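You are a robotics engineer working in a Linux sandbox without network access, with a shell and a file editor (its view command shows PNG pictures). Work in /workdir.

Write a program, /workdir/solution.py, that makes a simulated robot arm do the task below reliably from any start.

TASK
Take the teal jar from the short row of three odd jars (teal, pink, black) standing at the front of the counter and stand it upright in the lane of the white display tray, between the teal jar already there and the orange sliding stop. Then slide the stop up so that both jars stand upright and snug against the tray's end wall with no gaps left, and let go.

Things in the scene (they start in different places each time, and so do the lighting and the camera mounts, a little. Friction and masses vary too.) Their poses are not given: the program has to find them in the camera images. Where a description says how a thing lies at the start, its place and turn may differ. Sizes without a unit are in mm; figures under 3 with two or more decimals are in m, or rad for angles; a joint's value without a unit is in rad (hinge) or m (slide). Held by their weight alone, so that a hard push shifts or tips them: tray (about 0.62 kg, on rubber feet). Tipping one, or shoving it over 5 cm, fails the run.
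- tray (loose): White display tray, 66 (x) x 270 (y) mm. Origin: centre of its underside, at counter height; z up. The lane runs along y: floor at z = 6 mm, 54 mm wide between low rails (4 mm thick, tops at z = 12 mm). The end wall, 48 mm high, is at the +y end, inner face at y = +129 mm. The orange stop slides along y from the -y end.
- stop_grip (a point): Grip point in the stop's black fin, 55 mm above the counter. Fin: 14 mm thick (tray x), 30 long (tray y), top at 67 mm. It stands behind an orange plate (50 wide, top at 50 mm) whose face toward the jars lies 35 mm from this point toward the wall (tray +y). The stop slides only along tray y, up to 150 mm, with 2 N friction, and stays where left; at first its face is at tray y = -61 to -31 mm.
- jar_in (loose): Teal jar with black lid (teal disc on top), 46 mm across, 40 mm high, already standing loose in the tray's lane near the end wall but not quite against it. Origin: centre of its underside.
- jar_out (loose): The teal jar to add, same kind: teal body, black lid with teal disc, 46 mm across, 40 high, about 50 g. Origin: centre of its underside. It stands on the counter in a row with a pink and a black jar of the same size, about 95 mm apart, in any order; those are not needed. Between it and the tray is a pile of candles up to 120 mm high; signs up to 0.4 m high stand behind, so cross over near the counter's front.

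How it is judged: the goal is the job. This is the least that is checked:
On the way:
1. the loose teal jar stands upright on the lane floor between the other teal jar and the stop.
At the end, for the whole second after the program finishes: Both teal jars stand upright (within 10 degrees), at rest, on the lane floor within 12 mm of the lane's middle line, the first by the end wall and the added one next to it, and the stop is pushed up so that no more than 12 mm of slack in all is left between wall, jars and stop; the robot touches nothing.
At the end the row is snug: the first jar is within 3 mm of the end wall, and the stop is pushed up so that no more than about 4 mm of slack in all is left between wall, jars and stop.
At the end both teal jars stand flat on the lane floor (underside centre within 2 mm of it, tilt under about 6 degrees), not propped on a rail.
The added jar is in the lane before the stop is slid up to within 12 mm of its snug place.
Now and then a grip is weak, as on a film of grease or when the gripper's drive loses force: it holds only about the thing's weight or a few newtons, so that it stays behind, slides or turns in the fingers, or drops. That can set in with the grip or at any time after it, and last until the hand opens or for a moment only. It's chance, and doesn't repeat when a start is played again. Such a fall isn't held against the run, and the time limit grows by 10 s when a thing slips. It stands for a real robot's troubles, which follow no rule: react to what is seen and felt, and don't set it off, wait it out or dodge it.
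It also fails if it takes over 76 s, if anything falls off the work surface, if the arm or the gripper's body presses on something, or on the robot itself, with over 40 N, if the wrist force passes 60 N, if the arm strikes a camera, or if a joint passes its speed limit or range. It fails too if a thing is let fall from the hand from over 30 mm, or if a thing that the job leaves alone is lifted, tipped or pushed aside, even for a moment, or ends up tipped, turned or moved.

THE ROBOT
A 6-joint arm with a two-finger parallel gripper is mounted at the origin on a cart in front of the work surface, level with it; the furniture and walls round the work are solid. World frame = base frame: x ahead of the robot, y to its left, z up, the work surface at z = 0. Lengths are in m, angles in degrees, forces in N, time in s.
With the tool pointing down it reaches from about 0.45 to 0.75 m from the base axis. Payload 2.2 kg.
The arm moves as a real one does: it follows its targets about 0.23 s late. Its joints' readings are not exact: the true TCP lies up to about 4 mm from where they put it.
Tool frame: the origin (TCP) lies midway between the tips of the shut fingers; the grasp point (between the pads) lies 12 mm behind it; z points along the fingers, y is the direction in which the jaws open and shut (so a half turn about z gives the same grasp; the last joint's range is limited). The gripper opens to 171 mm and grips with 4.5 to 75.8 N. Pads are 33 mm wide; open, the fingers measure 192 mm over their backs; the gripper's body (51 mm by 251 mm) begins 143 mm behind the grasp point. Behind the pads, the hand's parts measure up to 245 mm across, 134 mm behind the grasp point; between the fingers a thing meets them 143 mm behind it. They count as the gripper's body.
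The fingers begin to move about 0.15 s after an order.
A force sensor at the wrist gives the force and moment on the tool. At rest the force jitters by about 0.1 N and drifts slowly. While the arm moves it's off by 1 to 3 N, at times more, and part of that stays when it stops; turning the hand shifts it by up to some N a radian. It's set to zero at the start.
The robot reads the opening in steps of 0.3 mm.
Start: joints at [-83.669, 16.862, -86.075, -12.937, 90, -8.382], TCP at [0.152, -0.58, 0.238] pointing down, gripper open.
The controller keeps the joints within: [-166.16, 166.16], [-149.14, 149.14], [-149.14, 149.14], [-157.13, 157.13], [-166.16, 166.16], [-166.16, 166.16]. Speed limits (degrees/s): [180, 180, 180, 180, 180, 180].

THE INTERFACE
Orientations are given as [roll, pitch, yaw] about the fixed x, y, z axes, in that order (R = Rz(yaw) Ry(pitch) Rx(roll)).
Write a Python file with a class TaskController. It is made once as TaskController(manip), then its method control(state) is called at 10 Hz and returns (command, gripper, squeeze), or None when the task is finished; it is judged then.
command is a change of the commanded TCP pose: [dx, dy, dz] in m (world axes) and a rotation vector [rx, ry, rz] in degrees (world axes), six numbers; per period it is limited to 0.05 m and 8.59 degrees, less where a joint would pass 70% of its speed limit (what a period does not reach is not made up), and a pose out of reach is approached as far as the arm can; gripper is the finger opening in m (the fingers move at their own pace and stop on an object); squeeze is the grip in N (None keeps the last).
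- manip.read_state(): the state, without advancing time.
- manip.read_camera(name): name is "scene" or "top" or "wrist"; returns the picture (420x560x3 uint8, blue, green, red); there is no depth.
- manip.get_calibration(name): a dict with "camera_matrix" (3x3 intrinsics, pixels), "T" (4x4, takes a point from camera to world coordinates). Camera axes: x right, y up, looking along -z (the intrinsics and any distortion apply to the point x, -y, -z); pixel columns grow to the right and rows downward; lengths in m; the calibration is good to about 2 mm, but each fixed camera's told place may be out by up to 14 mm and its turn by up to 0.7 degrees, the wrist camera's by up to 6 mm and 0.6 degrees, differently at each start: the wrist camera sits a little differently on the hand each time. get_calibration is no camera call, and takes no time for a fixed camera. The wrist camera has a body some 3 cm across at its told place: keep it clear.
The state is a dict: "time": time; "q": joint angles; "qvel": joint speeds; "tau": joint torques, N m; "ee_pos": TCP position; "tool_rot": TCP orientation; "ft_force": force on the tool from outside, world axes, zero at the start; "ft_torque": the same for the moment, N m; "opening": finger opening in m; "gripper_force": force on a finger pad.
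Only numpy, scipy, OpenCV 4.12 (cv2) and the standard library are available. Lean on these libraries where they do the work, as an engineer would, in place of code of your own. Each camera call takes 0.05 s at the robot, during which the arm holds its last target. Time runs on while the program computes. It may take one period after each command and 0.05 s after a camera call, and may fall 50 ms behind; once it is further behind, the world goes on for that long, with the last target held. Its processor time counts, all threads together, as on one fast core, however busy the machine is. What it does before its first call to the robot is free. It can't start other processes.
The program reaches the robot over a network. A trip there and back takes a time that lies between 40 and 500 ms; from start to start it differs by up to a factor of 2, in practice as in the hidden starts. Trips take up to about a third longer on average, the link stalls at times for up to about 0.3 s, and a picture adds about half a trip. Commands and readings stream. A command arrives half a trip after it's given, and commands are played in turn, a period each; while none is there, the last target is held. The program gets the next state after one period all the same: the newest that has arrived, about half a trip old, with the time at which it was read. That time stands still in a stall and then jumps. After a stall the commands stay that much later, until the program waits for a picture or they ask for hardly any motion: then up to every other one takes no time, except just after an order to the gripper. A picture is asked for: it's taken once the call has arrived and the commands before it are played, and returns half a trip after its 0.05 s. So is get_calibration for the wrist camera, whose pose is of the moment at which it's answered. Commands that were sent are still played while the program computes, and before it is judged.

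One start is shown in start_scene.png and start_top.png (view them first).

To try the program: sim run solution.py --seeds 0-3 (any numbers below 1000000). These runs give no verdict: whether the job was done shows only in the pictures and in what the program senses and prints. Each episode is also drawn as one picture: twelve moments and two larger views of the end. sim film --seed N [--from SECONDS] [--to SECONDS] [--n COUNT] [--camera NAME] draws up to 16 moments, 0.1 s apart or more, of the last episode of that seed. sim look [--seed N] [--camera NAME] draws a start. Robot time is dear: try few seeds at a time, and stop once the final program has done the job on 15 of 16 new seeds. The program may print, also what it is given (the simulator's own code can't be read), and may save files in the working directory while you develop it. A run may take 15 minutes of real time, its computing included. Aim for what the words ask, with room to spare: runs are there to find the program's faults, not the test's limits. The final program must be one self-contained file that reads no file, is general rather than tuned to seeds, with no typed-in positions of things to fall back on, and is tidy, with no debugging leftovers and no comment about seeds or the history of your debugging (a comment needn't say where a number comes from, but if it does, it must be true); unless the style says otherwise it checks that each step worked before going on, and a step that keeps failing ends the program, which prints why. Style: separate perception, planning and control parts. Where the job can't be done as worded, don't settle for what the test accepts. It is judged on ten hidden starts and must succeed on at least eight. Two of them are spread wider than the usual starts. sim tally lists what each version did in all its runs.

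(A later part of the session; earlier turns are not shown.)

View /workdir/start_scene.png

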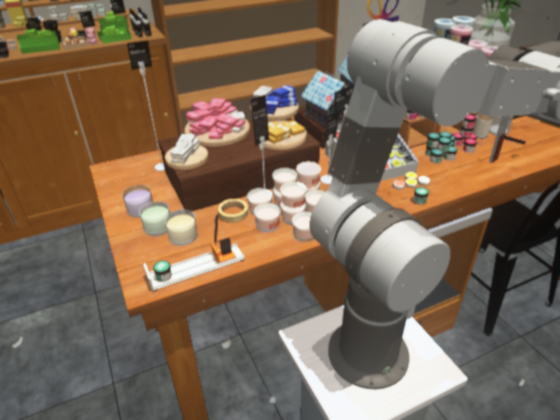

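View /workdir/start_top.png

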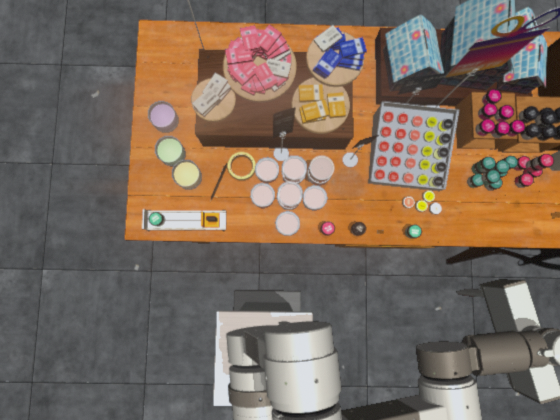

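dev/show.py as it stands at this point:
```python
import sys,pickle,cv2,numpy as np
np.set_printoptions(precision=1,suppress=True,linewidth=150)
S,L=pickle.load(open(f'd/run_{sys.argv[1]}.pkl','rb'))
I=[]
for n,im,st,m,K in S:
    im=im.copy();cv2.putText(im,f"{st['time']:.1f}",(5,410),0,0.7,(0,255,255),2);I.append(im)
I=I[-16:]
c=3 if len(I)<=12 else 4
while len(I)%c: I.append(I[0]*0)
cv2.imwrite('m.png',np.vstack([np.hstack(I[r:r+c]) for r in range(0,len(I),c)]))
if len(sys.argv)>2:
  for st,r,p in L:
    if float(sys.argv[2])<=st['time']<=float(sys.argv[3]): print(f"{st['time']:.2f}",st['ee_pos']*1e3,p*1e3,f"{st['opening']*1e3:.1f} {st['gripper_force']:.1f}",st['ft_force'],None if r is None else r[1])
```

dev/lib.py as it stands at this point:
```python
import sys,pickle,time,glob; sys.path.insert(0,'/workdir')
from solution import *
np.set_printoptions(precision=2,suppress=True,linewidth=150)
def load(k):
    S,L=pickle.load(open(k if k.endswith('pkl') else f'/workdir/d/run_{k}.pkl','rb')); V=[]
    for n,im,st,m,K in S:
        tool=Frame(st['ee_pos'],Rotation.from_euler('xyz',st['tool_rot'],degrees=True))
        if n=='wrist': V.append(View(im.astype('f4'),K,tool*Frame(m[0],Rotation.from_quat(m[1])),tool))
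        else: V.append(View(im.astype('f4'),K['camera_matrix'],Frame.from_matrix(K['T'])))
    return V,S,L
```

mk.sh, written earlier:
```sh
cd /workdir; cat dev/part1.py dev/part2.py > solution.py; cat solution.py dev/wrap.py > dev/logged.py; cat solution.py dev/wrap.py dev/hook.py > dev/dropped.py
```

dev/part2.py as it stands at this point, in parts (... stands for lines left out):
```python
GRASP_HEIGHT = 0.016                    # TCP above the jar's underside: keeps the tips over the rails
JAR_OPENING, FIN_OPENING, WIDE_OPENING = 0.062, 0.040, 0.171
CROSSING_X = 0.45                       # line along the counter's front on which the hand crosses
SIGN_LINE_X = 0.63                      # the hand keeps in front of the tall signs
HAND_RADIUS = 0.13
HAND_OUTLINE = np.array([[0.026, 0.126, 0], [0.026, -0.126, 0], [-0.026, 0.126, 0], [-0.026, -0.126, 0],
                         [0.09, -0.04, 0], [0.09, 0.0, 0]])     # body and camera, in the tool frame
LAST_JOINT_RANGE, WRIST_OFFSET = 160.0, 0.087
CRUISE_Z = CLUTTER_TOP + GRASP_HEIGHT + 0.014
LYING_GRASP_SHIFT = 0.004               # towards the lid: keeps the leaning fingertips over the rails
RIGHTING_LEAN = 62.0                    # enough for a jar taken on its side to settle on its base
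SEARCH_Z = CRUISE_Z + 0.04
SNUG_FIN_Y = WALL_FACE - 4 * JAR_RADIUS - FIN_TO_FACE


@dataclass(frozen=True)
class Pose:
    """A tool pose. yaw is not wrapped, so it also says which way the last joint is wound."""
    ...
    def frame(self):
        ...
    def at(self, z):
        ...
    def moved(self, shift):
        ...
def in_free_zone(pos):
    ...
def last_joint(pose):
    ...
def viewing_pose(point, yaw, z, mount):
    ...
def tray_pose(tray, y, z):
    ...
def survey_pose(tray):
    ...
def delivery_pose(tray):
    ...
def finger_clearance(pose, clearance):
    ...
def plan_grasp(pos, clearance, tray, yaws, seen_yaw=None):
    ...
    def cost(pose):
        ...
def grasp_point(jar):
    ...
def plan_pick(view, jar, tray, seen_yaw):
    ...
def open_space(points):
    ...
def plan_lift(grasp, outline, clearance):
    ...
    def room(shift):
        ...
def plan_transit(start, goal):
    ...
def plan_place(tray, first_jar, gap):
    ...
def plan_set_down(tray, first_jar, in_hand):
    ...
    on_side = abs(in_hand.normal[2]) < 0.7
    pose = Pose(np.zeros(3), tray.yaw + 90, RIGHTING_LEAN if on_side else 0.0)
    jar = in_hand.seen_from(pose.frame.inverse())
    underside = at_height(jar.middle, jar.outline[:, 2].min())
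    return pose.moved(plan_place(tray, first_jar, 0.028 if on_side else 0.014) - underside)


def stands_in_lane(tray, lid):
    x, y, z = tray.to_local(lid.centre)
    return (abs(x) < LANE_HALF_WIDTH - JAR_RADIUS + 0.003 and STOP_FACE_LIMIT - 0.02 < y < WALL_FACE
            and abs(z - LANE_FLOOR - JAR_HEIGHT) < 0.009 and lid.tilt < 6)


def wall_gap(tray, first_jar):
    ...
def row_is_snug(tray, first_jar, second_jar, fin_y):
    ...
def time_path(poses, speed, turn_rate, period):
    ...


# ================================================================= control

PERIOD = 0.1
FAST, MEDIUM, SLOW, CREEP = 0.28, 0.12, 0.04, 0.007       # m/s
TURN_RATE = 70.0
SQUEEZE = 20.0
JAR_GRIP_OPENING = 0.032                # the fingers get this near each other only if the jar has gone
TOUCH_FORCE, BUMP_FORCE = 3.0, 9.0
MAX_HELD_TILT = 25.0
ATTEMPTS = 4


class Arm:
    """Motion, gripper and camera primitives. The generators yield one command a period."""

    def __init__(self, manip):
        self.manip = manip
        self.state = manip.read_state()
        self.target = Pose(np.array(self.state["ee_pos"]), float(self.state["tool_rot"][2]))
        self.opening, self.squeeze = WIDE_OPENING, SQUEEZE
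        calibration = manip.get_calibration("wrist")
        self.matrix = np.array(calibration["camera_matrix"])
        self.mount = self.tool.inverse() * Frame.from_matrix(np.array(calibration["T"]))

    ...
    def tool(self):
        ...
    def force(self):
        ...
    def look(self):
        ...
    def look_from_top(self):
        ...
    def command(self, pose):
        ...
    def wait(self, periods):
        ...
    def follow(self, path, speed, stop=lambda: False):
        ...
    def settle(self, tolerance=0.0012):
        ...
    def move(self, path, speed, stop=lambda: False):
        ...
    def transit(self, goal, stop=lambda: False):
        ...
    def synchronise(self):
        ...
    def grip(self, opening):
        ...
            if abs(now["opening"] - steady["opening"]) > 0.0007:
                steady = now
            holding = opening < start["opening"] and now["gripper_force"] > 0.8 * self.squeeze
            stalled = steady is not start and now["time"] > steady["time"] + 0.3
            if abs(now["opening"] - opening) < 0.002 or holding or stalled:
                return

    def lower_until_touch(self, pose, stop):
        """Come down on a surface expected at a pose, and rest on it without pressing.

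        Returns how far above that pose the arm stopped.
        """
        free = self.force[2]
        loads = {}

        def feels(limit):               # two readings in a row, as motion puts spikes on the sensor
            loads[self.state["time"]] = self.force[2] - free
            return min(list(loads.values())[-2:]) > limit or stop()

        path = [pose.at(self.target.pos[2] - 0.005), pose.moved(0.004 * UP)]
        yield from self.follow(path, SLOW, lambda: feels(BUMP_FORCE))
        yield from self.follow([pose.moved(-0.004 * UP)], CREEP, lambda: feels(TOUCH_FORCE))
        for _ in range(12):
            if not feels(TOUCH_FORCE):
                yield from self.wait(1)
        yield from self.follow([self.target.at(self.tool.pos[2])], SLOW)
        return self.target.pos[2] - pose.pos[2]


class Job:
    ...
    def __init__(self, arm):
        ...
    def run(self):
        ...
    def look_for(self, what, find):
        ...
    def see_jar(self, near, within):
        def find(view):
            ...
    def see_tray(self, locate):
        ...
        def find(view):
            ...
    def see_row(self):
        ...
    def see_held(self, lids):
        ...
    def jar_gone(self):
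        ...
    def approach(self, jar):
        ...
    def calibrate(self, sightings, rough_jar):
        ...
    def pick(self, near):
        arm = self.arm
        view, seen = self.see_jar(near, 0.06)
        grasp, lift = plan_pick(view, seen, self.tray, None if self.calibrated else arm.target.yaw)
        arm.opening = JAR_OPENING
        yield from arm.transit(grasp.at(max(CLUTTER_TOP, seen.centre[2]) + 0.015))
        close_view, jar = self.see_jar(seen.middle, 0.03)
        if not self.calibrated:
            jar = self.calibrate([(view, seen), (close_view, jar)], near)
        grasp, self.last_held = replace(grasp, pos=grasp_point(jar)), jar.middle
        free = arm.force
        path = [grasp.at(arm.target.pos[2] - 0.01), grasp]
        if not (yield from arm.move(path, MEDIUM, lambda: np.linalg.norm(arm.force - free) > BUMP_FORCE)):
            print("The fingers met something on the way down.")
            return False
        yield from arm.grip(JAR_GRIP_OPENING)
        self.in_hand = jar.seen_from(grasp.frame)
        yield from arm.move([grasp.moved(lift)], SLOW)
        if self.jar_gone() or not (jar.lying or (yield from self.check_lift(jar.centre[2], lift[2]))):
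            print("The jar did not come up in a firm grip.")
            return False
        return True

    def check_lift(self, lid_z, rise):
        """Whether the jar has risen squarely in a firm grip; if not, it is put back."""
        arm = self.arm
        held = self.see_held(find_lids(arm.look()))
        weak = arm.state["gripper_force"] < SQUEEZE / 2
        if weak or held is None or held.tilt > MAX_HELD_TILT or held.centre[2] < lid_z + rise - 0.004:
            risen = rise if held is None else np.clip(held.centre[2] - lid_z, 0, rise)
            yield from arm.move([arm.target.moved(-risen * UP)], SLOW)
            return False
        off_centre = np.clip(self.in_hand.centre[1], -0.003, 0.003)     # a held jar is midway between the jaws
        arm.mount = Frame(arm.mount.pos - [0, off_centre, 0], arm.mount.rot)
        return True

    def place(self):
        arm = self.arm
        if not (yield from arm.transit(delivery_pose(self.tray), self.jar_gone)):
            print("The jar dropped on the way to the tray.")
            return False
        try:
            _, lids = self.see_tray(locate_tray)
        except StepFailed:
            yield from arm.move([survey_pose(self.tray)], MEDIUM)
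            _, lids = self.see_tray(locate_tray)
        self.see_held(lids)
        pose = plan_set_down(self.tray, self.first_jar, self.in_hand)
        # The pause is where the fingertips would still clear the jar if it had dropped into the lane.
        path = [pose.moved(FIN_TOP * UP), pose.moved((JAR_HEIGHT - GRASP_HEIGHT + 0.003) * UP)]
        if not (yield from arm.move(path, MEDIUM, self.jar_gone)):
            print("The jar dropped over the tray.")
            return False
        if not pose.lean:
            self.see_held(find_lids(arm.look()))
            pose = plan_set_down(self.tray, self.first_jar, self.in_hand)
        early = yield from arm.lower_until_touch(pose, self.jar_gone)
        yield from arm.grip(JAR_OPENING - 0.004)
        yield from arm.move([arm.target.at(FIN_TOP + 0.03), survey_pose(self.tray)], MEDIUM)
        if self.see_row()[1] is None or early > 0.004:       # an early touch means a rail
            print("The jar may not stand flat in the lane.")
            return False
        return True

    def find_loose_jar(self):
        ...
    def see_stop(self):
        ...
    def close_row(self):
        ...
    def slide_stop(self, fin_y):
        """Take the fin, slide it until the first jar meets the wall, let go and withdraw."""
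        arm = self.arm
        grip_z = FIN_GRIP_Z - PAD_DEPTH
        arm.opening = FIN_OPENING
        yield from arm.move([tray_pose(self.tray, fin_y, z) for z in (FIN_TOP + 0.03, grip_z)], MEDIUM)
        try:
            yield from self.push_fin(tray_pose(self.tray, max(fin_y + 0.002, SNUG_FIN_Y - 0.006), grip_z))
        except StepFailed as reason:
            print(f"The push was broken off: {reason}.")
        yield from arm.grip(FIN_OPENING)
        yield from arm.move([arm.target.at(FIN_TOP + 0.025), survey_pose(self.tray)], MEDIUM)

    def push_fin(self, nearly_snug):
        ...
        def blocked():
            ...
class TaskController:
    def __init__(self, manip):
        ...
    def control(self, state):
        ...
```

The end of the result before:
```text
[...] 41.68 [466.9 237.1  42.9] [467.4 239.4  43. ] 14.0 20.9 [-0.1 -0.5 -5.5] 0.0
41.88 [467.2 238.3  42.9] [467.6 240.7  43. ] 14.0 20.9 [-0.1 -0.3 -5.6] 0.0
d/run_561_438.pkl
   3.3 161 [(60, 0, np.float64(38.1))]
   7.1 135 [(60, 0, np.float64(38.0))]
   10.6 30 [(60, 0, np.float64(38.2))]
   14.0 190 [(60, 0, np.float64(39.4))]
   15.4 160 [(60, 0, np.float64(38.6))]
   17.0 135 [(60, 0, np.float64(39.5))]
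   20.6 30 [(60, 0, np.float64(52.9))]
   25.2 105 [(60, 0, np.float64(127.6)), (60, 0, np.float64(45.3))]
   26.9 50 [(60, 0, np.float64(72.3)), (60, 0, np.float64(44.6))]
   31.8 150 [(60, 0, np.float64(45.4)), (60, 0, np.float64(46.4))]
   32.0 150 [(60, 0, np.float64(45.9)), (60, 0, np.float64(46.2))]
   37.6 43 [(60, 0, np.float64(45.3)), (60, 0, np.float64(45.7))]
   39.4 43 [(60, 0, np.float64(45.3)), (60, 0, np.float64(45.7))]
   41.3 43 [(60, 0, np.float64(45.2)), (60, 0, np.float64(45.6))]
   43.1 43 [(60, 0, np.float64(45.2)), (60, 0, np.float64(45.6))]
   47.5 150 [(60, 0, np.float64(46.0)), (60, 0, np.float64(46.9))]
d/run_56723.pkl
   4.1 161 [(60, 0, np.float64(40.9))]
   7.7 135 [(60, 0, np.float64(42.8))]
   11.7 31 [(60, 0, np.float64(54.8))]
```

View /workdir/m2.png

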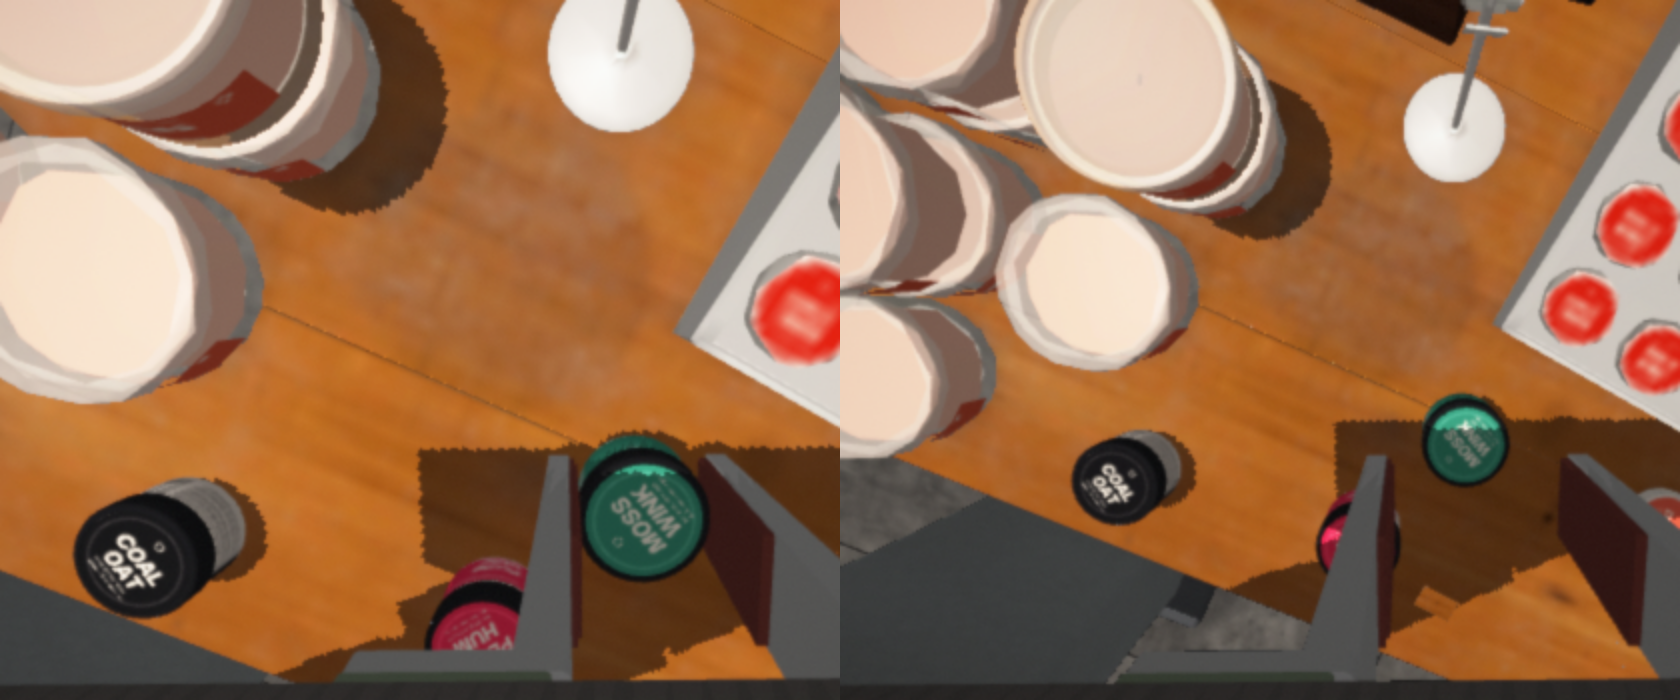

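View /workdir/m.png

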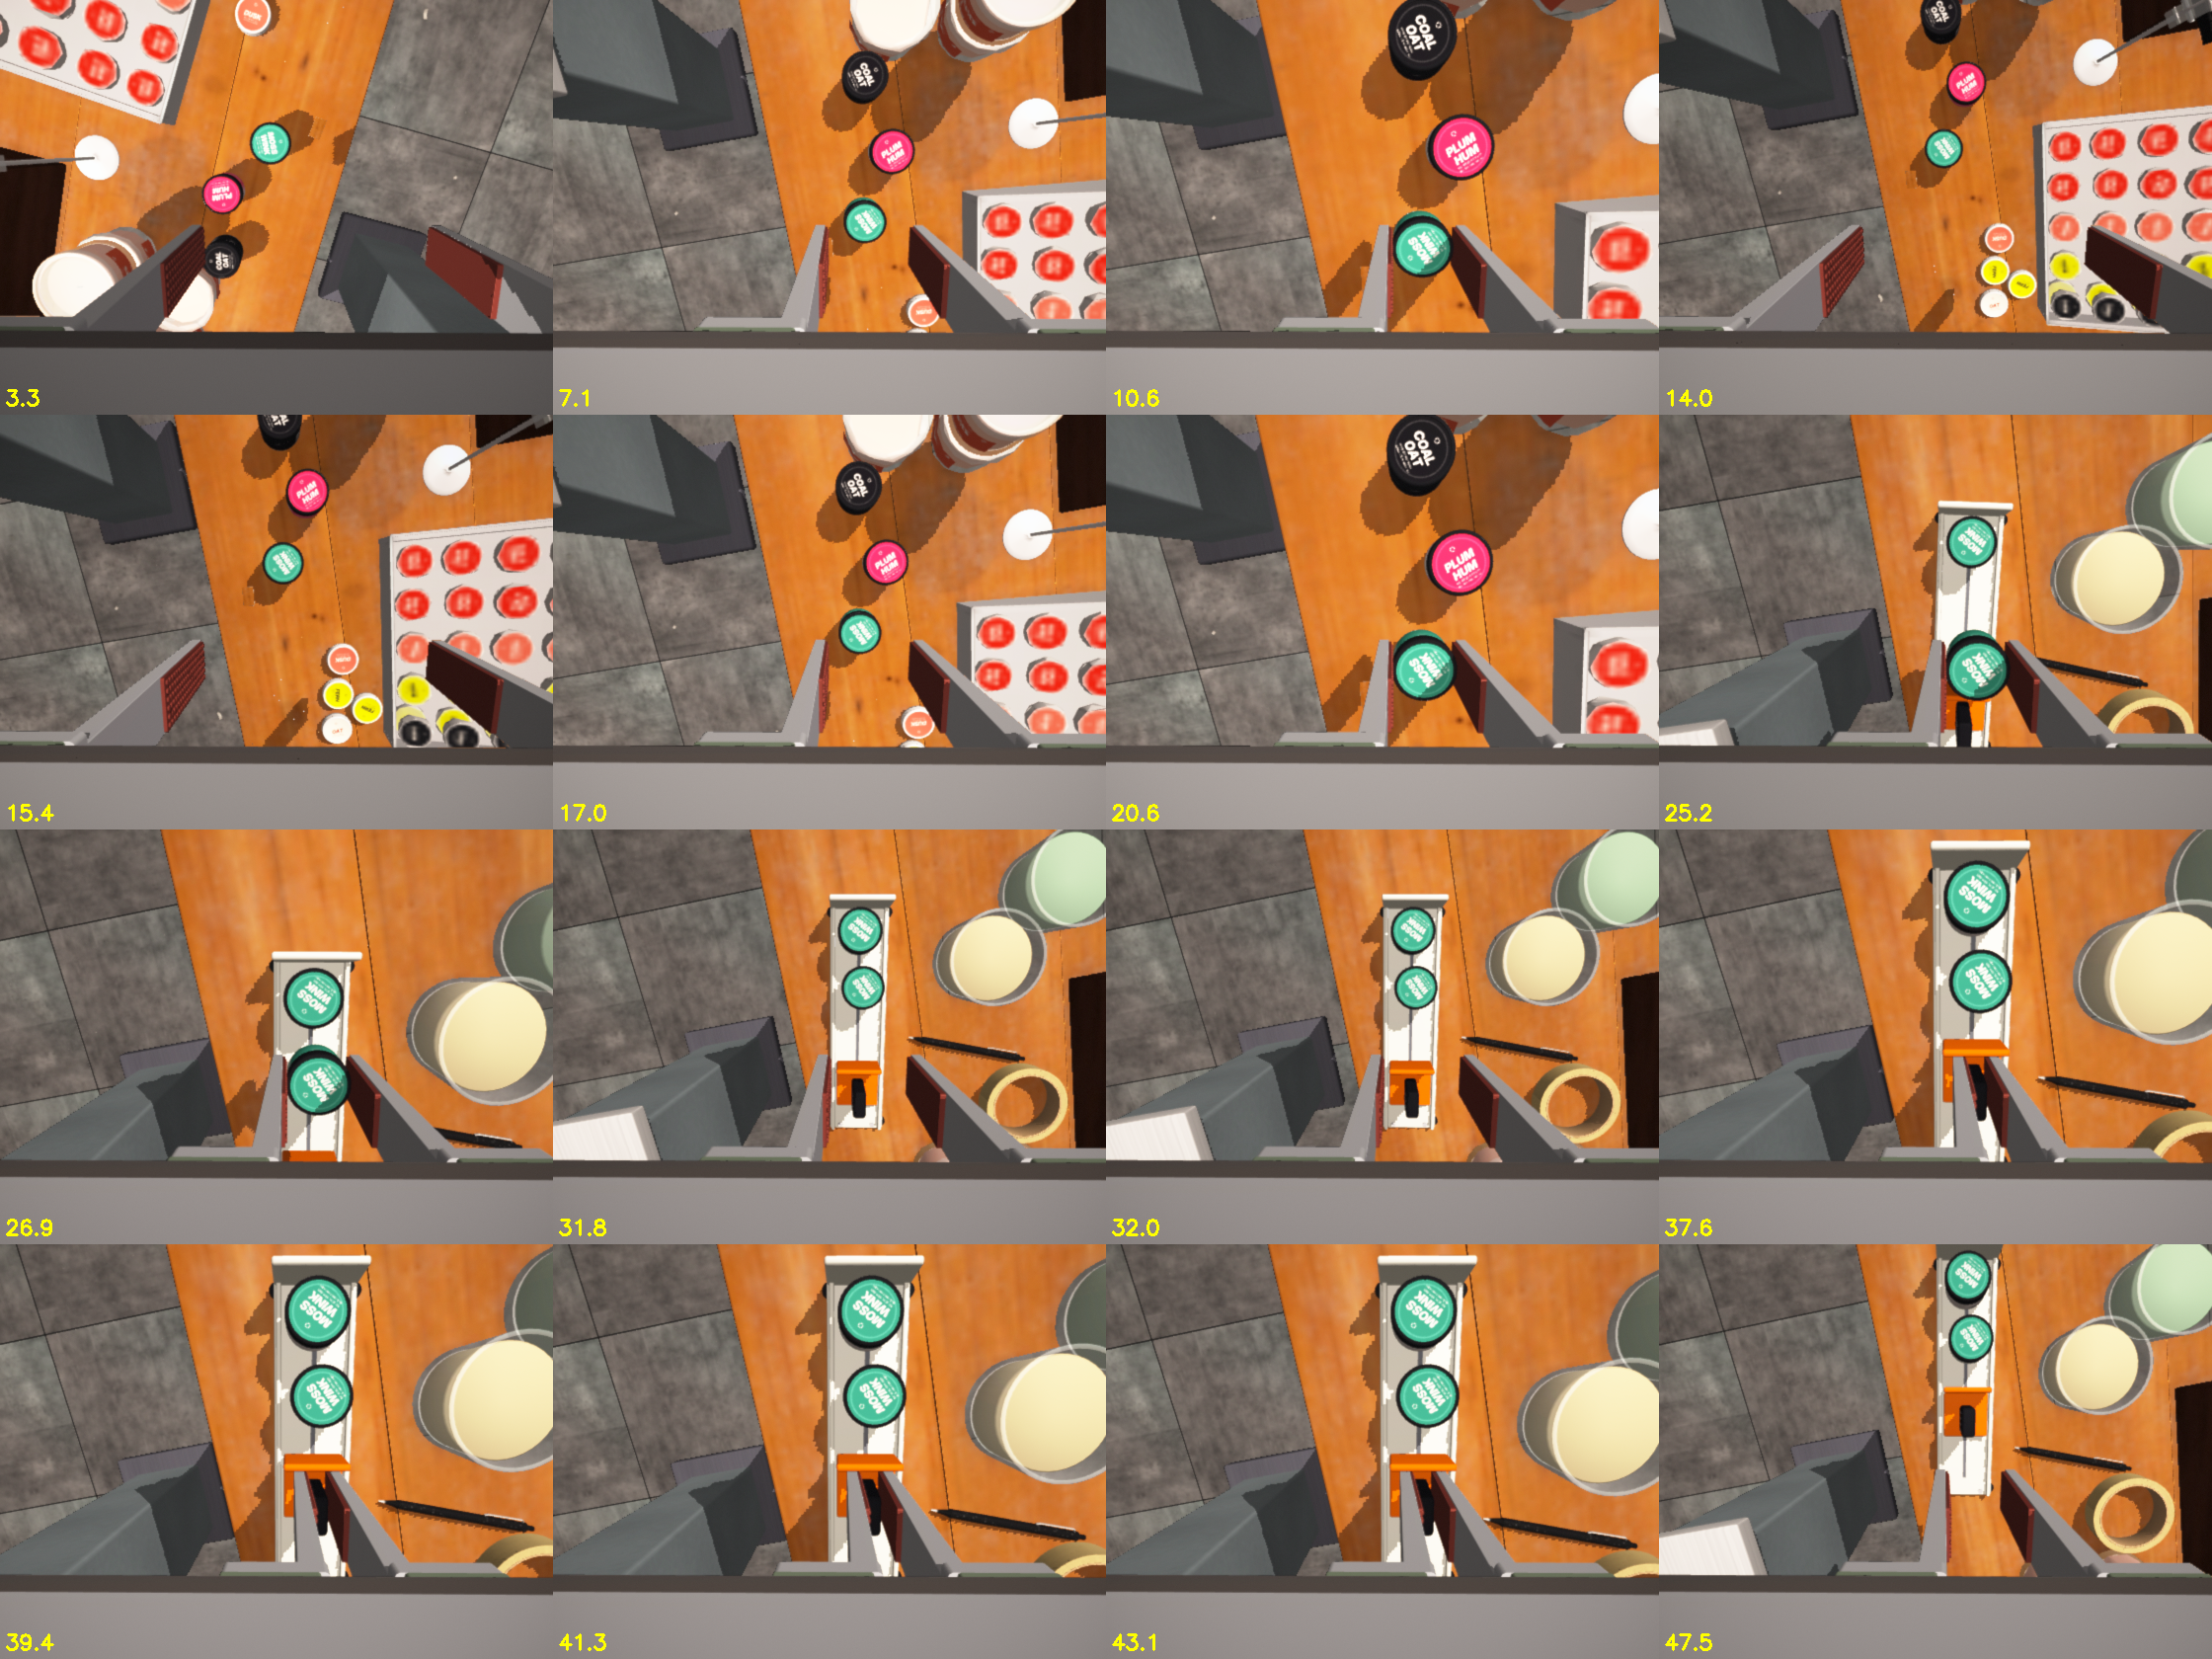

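```bash
cd /workdir; python3 dev/show.py 432_640; sim film --seed 13 --from 35.5 --to 38.5 --n 4 --camera scene;  sim film --seed 13 --from 10.6 --to 12.1 --n 16 --camera wrist
```

View /workdir/m.png

View /workdir/pics/part_6_13.png

```text
picture: /workdir/pics/part_6_13.png
picture: /workdir/pics/part_7_13.png
```

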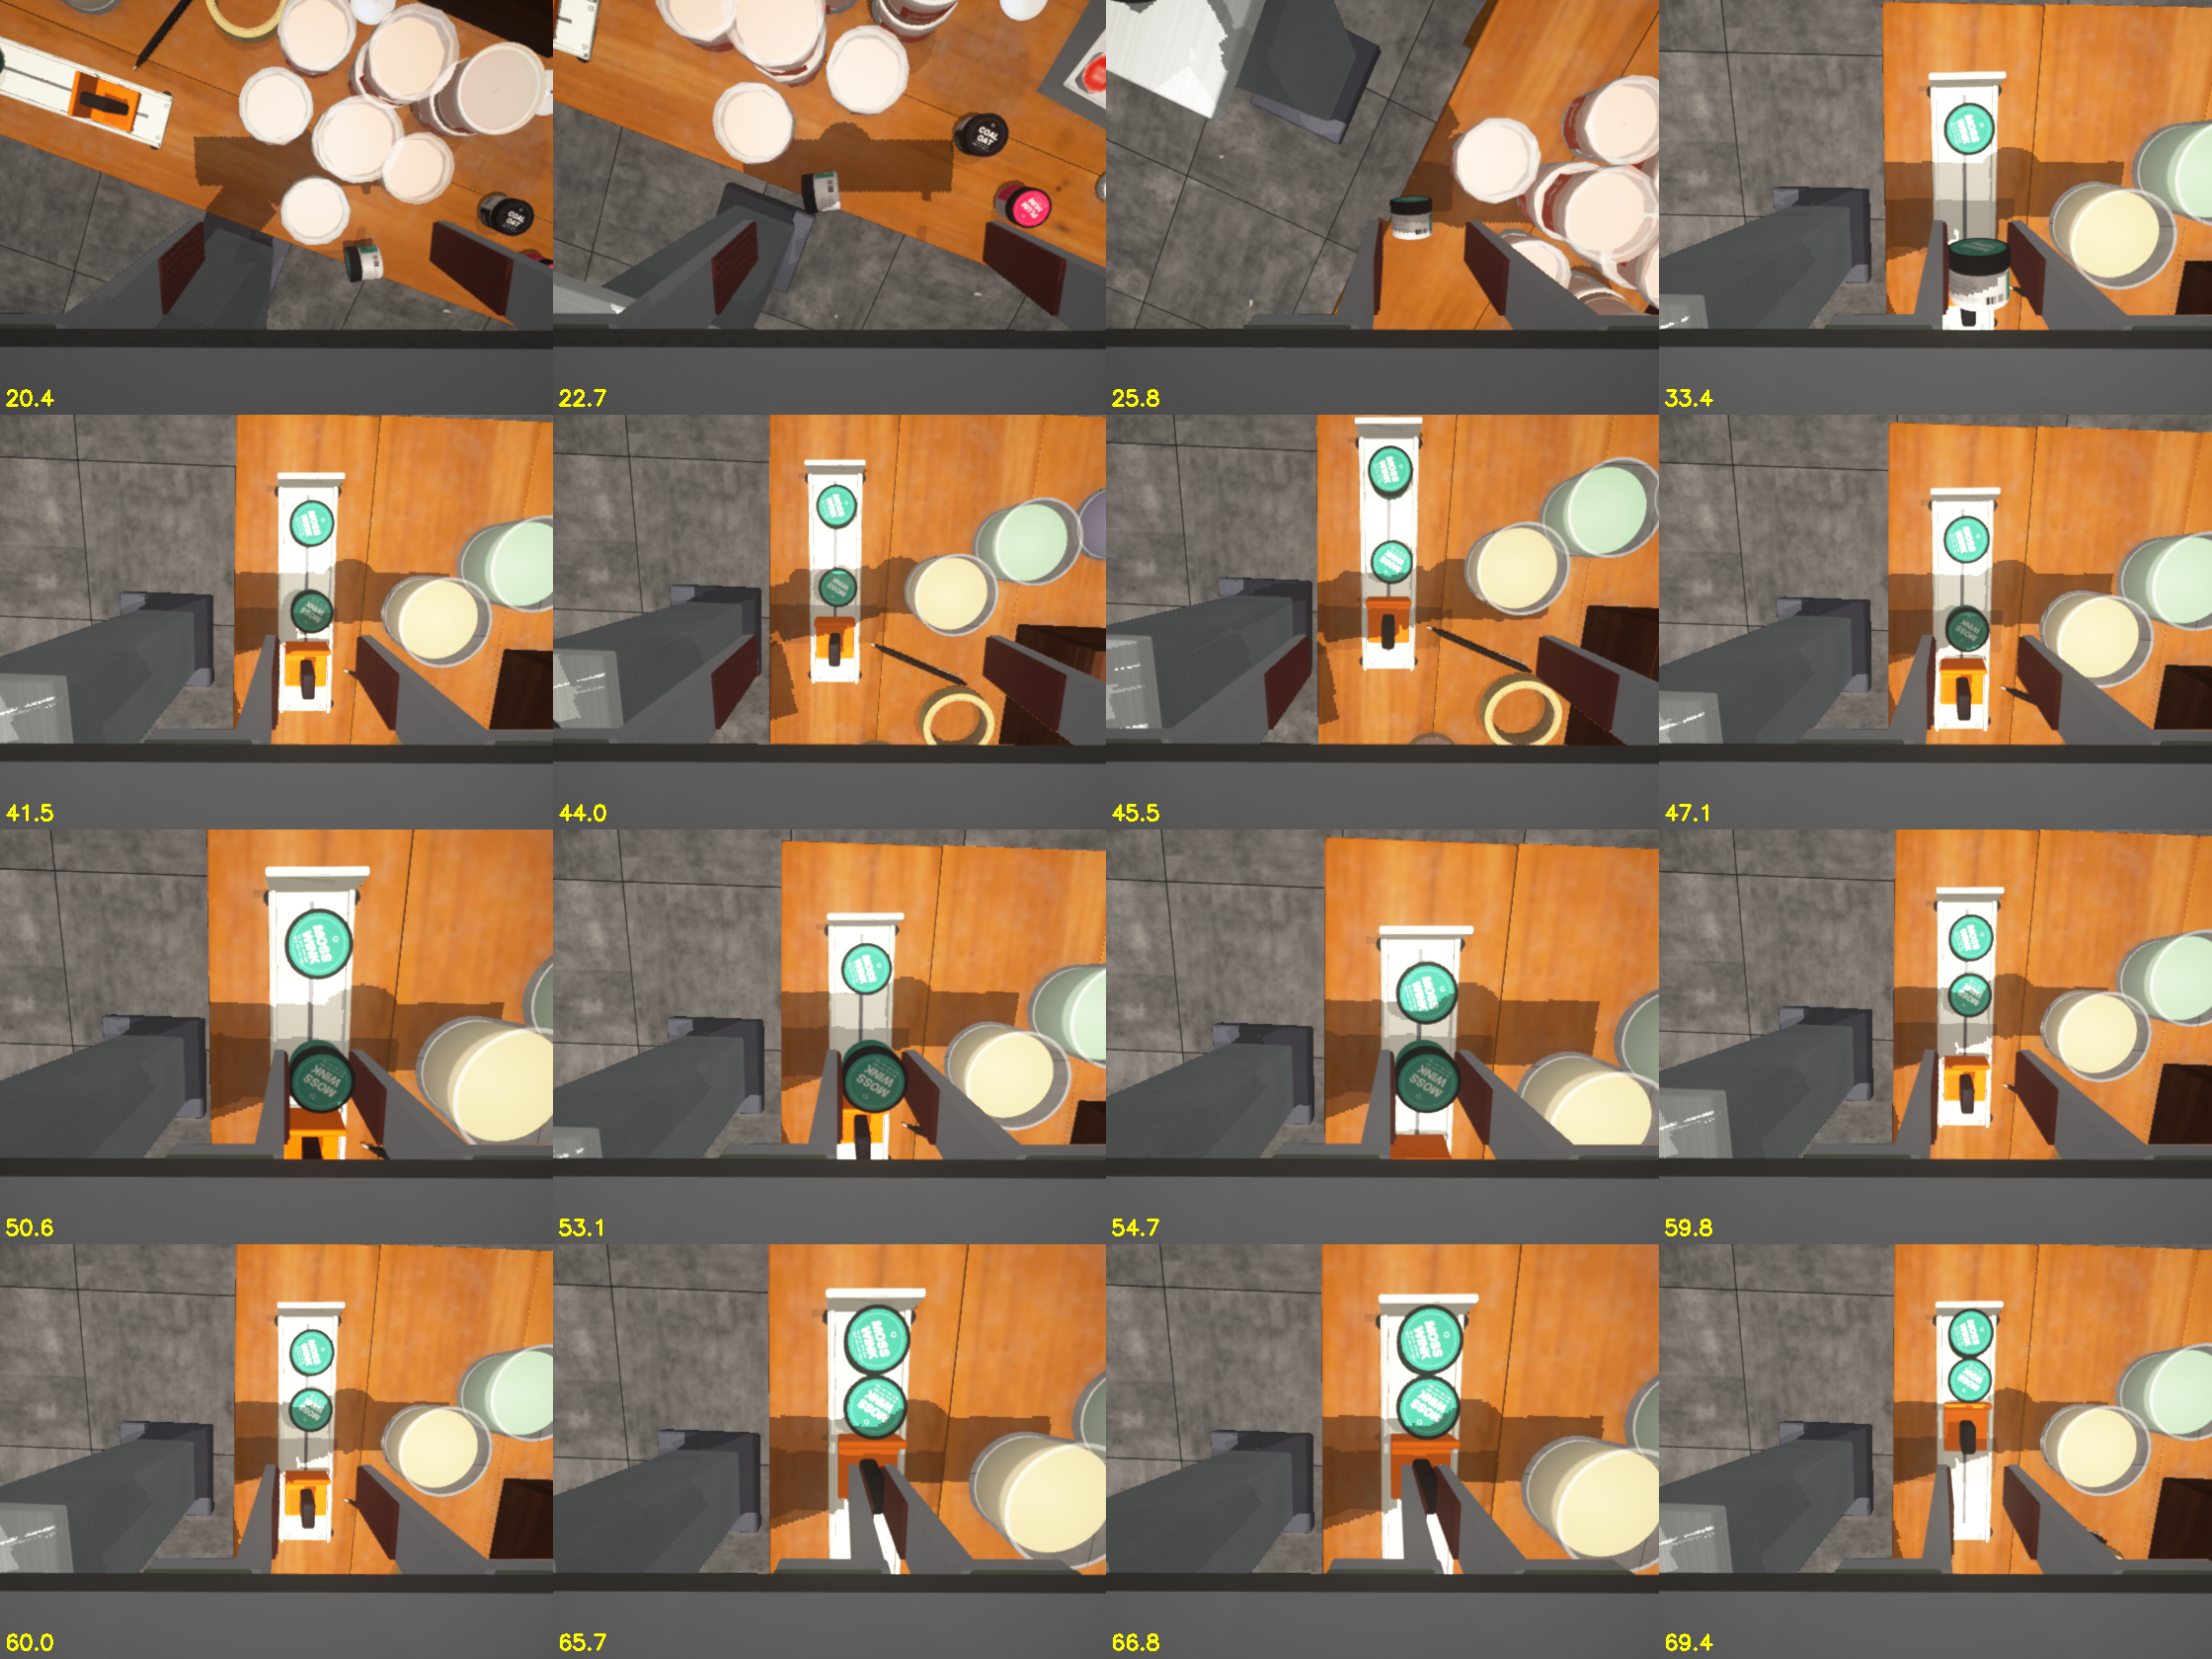

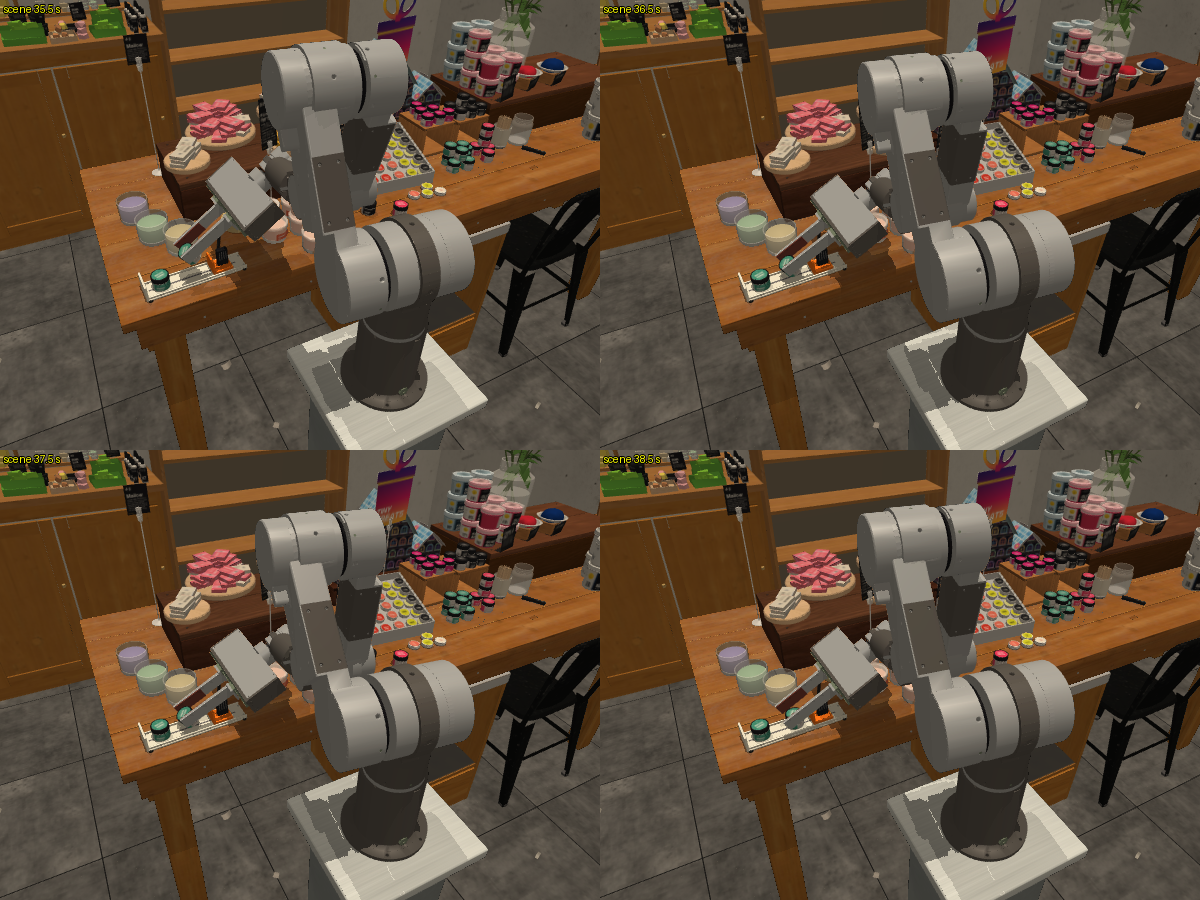

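```bash
cd /workdir; cat > dev/t11.py <<'E'
from lib import *
for k in ('432_640','728_441','755_509'):
    V,S,L=load(k); tray,f,j=survey_counter(V[0]); print(k)
    for v,s in zip(V[4:],S[4:]):
        for x in find_loose_jars(v,tray,f):
            if x.lying: print(round(s[2]['time'],1),x.middle*1e3,x.normal,'cam',v.camera.pos*1e3)
        if abs(v.tool.pos[2]-.105)<.002 and s[2]['opening']<.05:
            x=locate_lying_jar(v,v.tool.pos,v.tool.pos[2]+.012-.023)
            if x: print('in hand',x.seen_from(v.tool).middle*1e3,x.seen_from(v.tool).normal)
E
python3 dev/t11.py
```

```text
432_640
20.4 [ 403.86 -159.91   23.  ] [-0.5   0.87  0.  ] cam [502.01  -9.7  427.92]
22.7 [ 400.02 -159.06   23.  ] [-0.42  0.91  0.  ] cam [ 454.36 -159.71  397.91]
25.8 [ 387.31 -140.28   23.  ] [ 0.5  -0.87  0.  ] cam [ 345.38 -103.14  372.99]
33.4 [474.15 247.88  29.  ] [-0. -1.  0.] cam [444.68 346.73 343.24]
in hand [  0.     0.01 -12.  ] [-1.   -0.02 -0.  ]
in hand [  1.97  -3.02 -12.  ] [ 0.92 -0.39  0.  ]
728_441
17.7 [392.15 117.52  23.  ] [-1.    0.09  0.  ] cam [452.21  86.93 430.13]
19.4 [393.11 116.67  23.  ] [-0.98  0.17  0.  ] cam [414.92 117.6  400.22]
22.4 [397.93 116.98  23.  ] [-1.    0.09  0.  ] cam [313.7  113.84 375.24]
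29.2 [490.7  216.55  29.  ] [-0.82  0.57  0.  ] cam [420.02 309.8  345.32]
in hand [ -5.91   1.04 -12.  ] [ 0.98 -0.17 -0.  ]
755_509
18.3 [ 388.17 -120.6    23.  ] [-0.91 -0.42  0.  ] cam [451.49 -90.76 423.72]
20.1 [ 390.56 -119.81   23.  ] [-0.91 -0.42  0.  ] cam [ 388.26 -120.32  393.69]
25.5 [ 393.53 -119.08   23.  ] [-0.91 -0.42  0.  ] cam [ 333.97 -170.96  368.73]
35.5 [453.49 191.47  29.  ] [0. 1. 0.] cam [417.29 288.4  338.95]
in hand [ -2.89  -2.15 -12.  ] [1.   0.05 0.  ]
```

```bash
cd /workdir; python3 - <<'E'
s=open('dev/part2.py').read()
def rep(a,b):
    global s
    assert a in s,a
    s=s.replace(a,b)
rep('''        close_view, jar = self.see_jar(seen.middle, 0.03)
        if not self.calibrated:
            jar = self.calibrate([(view, seen), (close_view, jar)], near)
''','''        jar = seen
        if not seen.lying:              # a lying jar is measured well only from straight above
            close_view, jar = self.see_jar(seen.middle, 0.03)
            if not self.calibrated and not jar.lying:
                jar = self.calibrate([(view, seen), (close_view, jar)], near)
''')
rep('''    def lower_until_touch(self, pose, stop):
        """Come down on a surface expected at a pose, and''','''    def lower_until_touch(self, pose, margin, stop):
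        """Come down on a surface expected within a margin of a pose, and''')
rep("pose.moved(0.004 * UP)]\n","pose.moved(margin * UP)]\n")
rep("[pose.moved(-0.004 * UP)], CREEP","[pose.moved(-TOUCH_MARGIN * UP)], CREEP")
rep("expected within a margin of a pose","expected at most a margin above a pose")
rep('''        early = yield from arm.lower_until_touch(pose, self.jar_gone)
''','''        margin = 3 * TOUCH_MARGIN if pose.lean else TOUCH_MARGIN
        early = yield from arm.lower_until_touch(pose, margin, self.jar_gone)
''')
rep("early > 0.004:       #","early > margin:      #")
rep("SQUEEZE = 20.0\n","JAR_SQUEEZE, FIN_SQUEEZE = 20.0, 7.0\n")
rep("WIDE_OPENING, SQUEEZE","WIDE_OPENING, JAR_SQUEEZE")
rep("< SQUEEZE / 2","< JAR_SQUEEZE / 2")
rep("MAX_HELD_TILT = 25.0\n","LIFTING_FORCE = 3.5                     # an upward pull on the fin that would unload the tray's feet\nTOUCH_MARGIN = 0.004\nMAX_HELD_TILT = 25.0\n")
a=s.index("        grip_z = FIN_GRIP_Z"); b=s.index("class TaskController")
s=s[:a]+'''        grip_z = FIN_GRIP_Z - PAD_DEPTH + 0.002
        arm.opening, arm.squeeze = FIN_OPENING, FIN_SQUEEZE
        yield from arm.move([tray_pose(self.tray, fin_y, z) for z in (FIN_TOP + 0.03, grip_z)], MEDIUM)
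        try:
            yield from self.push_fin(max(SNUG_FIN_Y - 0.005 - fin_y, 0.002))
        except StepFailed as reason:
            print(f"The push was broken off: {reason}.")
        yield from arm.grip(FIN_OPENING)
        yield from arm.move([arm.target.at(FIN_TOP + 0.025), survey_pose(self.tray)], MEDIUM)

    def push_fin(self, distance):
        """Grip the fin, push it a distance, then nudge it on until the first jar is at the wall."""
        arm = self.arm
        free, along = arm.force, heading(self.tray.yaw + 90)

        def trouble():
            load = free - arm.force
            return load @ along > BUMP_FORCE or load[2] > LIFTING_FORCE

        yield from arm.grip(0.0)
        if abs(arm.state["opening"] - FIN_THICKNESS) > 0.004:
            raise StepFailed("the fingers missed the stop's fin")
        pressed = arm.target.moved(-0.001 * UP)
        if not (yield from arm.move([pressed, plan_push(pressed, self.tray, distance)], SLOW, trouble)):
            raise StepFailed("the stop did not slide freely")
        for _ in range(ATTEMPTS):           # the first jar moves only once the gaps behind it are shut
            self.see_tray(locate_wall)
            gap = wall_gap(self.tray, self.first_jar)
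            if gap < 0.0006 or trouble():
                return
            yield from arm.move([plan_push(arm.target, self.tray, gap + 0.0015)], CREEP, trouble)


'''+s[b:]
rep('''def stands_in_lane(''','''def plan_push(pose, tray, distance):
    """Along the lane and a little downward: the light grip slides down the fin, pressing the tray on its feet."""
    return pose.moved(distance * (heading(tray.yaw + 90) - PUSH_SLOPE * UP))


def stands_in_lane(''')
rep("SEARCH_Z =","PUSH_SLOPE = 0.04\nSEARCH_Z =")
open('dev/part2.py','w').write(s)
E
sh dev/mk.sh; echo "fin fin lift" > d/drop.txt; sim run dev/logged.py --seeds 11; for s in 11 0 13; do sim run dev/dropped.py --seeds $s; done
```

```text
seed 11: ran (44.03 s, 0.07 s of it while the program computed)
  peaks (forces smoothed over 0.04 s; joint_speed as a share of its limit): {'wrist_N': 15.89, 'joint_speed': 0.38}
  printed:
    [10.8] The jar did not come up in a firm grip.
    [28.8] early -0.9
    [31.9] row: wall gap 5.0 between 11.8 slack 83.5 x -1.7 2.4 [0.4642 0.2232]
    [42.7] row: wall gap -0.2 between 0.0 slack -1.0 x -2.5 2.0 [0.4653 0.2232]
    [42.7] Done: both jars stand snug in the lane.
    [42.7] log 561_395 mount corr [ 4.1916 -1.8488 -2.0027]
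    [42.7] grip events [(9.7, 3.1, 45.8), (34.5, 7.0, 14.0)]
seed 11 drawn, picture: /workdir/pics/film_36_11.png
1 run
seed 11: ran (41.59 s, 0.19 s of it while the program computed)
  peaks (forces smoothed over 0.04 s; joint_speed as a share of its limit): {'wrist_N': 20.17, 'joint_speed': 0.38}
  printed:
    [19.2] early -1.2
    [22.3] row: wall gap 5.0 between 11.8 slack 83.5 x -1.7 2.3 [0.4642 0.2231]
    [40.2] row: wall gap -0.0 between 0.0 slack -0.8 x -3.0 1.5 [0.4663 0.2235]
    [40.2] Done: both jars stand snug in the lane.
    [40.2] log 561_373 mount corr [ 4.1713 -1.8281 -1.8668]
    [40.2] grip events [(24.9, 7.0, 14.0), (25.5, 0.0, 15.2), (26.2, 1.1, 16.2), (26.3, 7.7, 14.0)]
seed 11 drawn, picture: /workdir/pics/film_37_11.png
1 run
seed 0: ran (40.25 s, 0.22 s of it while the program computed)
  peaks (forces smoothed over 0.04 s; joint_speed as a share of its limit): {'wrist_N': 21.49, 'joint_speed': 0.4}
  printed:
    [18.9] early -1.0
    [22.1] row: wall gap 5.5 between 11.8 slack 97.5 x 1.2 0.8 [0.4624 0.245 ]
    [38.8] row: wall gap 0.0 between 0.4 slack 0.4 x 1.6 1.1 [0.4621 0.2451]
    [38.8] Done: both jars stand snug in the lane.
    [38.8] log 558_360 mount corr [ 3.681  -1.4897 -1.137 ]
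    [38.8] grip events [(25.0, 7.0, 14.0), (25.6, 0.0, 14.9), (26.4, 7.4, 14.0)]
seed 0 drawn, picture: /workdir/pics/film_38_0.png
1 run
seed 13: ran (55.24 s, 0.33 s of it while the program computed)
  peaks (forces smoothed over 0.04 s; joint_speed as a share of its limit): {'wrist_N': 18.05, 'joint_speed': 0.42}
  printed:
    [10.6] forced drop at [ 0.4272 -0.2092  0.1021]
    [12.1] The jar dropped on the way to the tray.
    [39.0] early 0.9
    [43.2] row: wall gap 18.8 between 32.8 slack 83.5 x 1.3 3.0 [0.47   0.2764]
    [53.8] row: wall gap -0.0 between 0.5 slack 1.1 x 0.9 2.7 [0.4703 0.2762]
    [53.8] Done: both jars stand snug in the lane.
    [53.8] log 432_505 mount corr [ 0.5938 -2.9115 -0.0011]
    [53.8] grip events [(10.9, 0.0, 46.1)]
seed 13 drawn, picture: /workdir/pics/film_39_13.png
1 run
```

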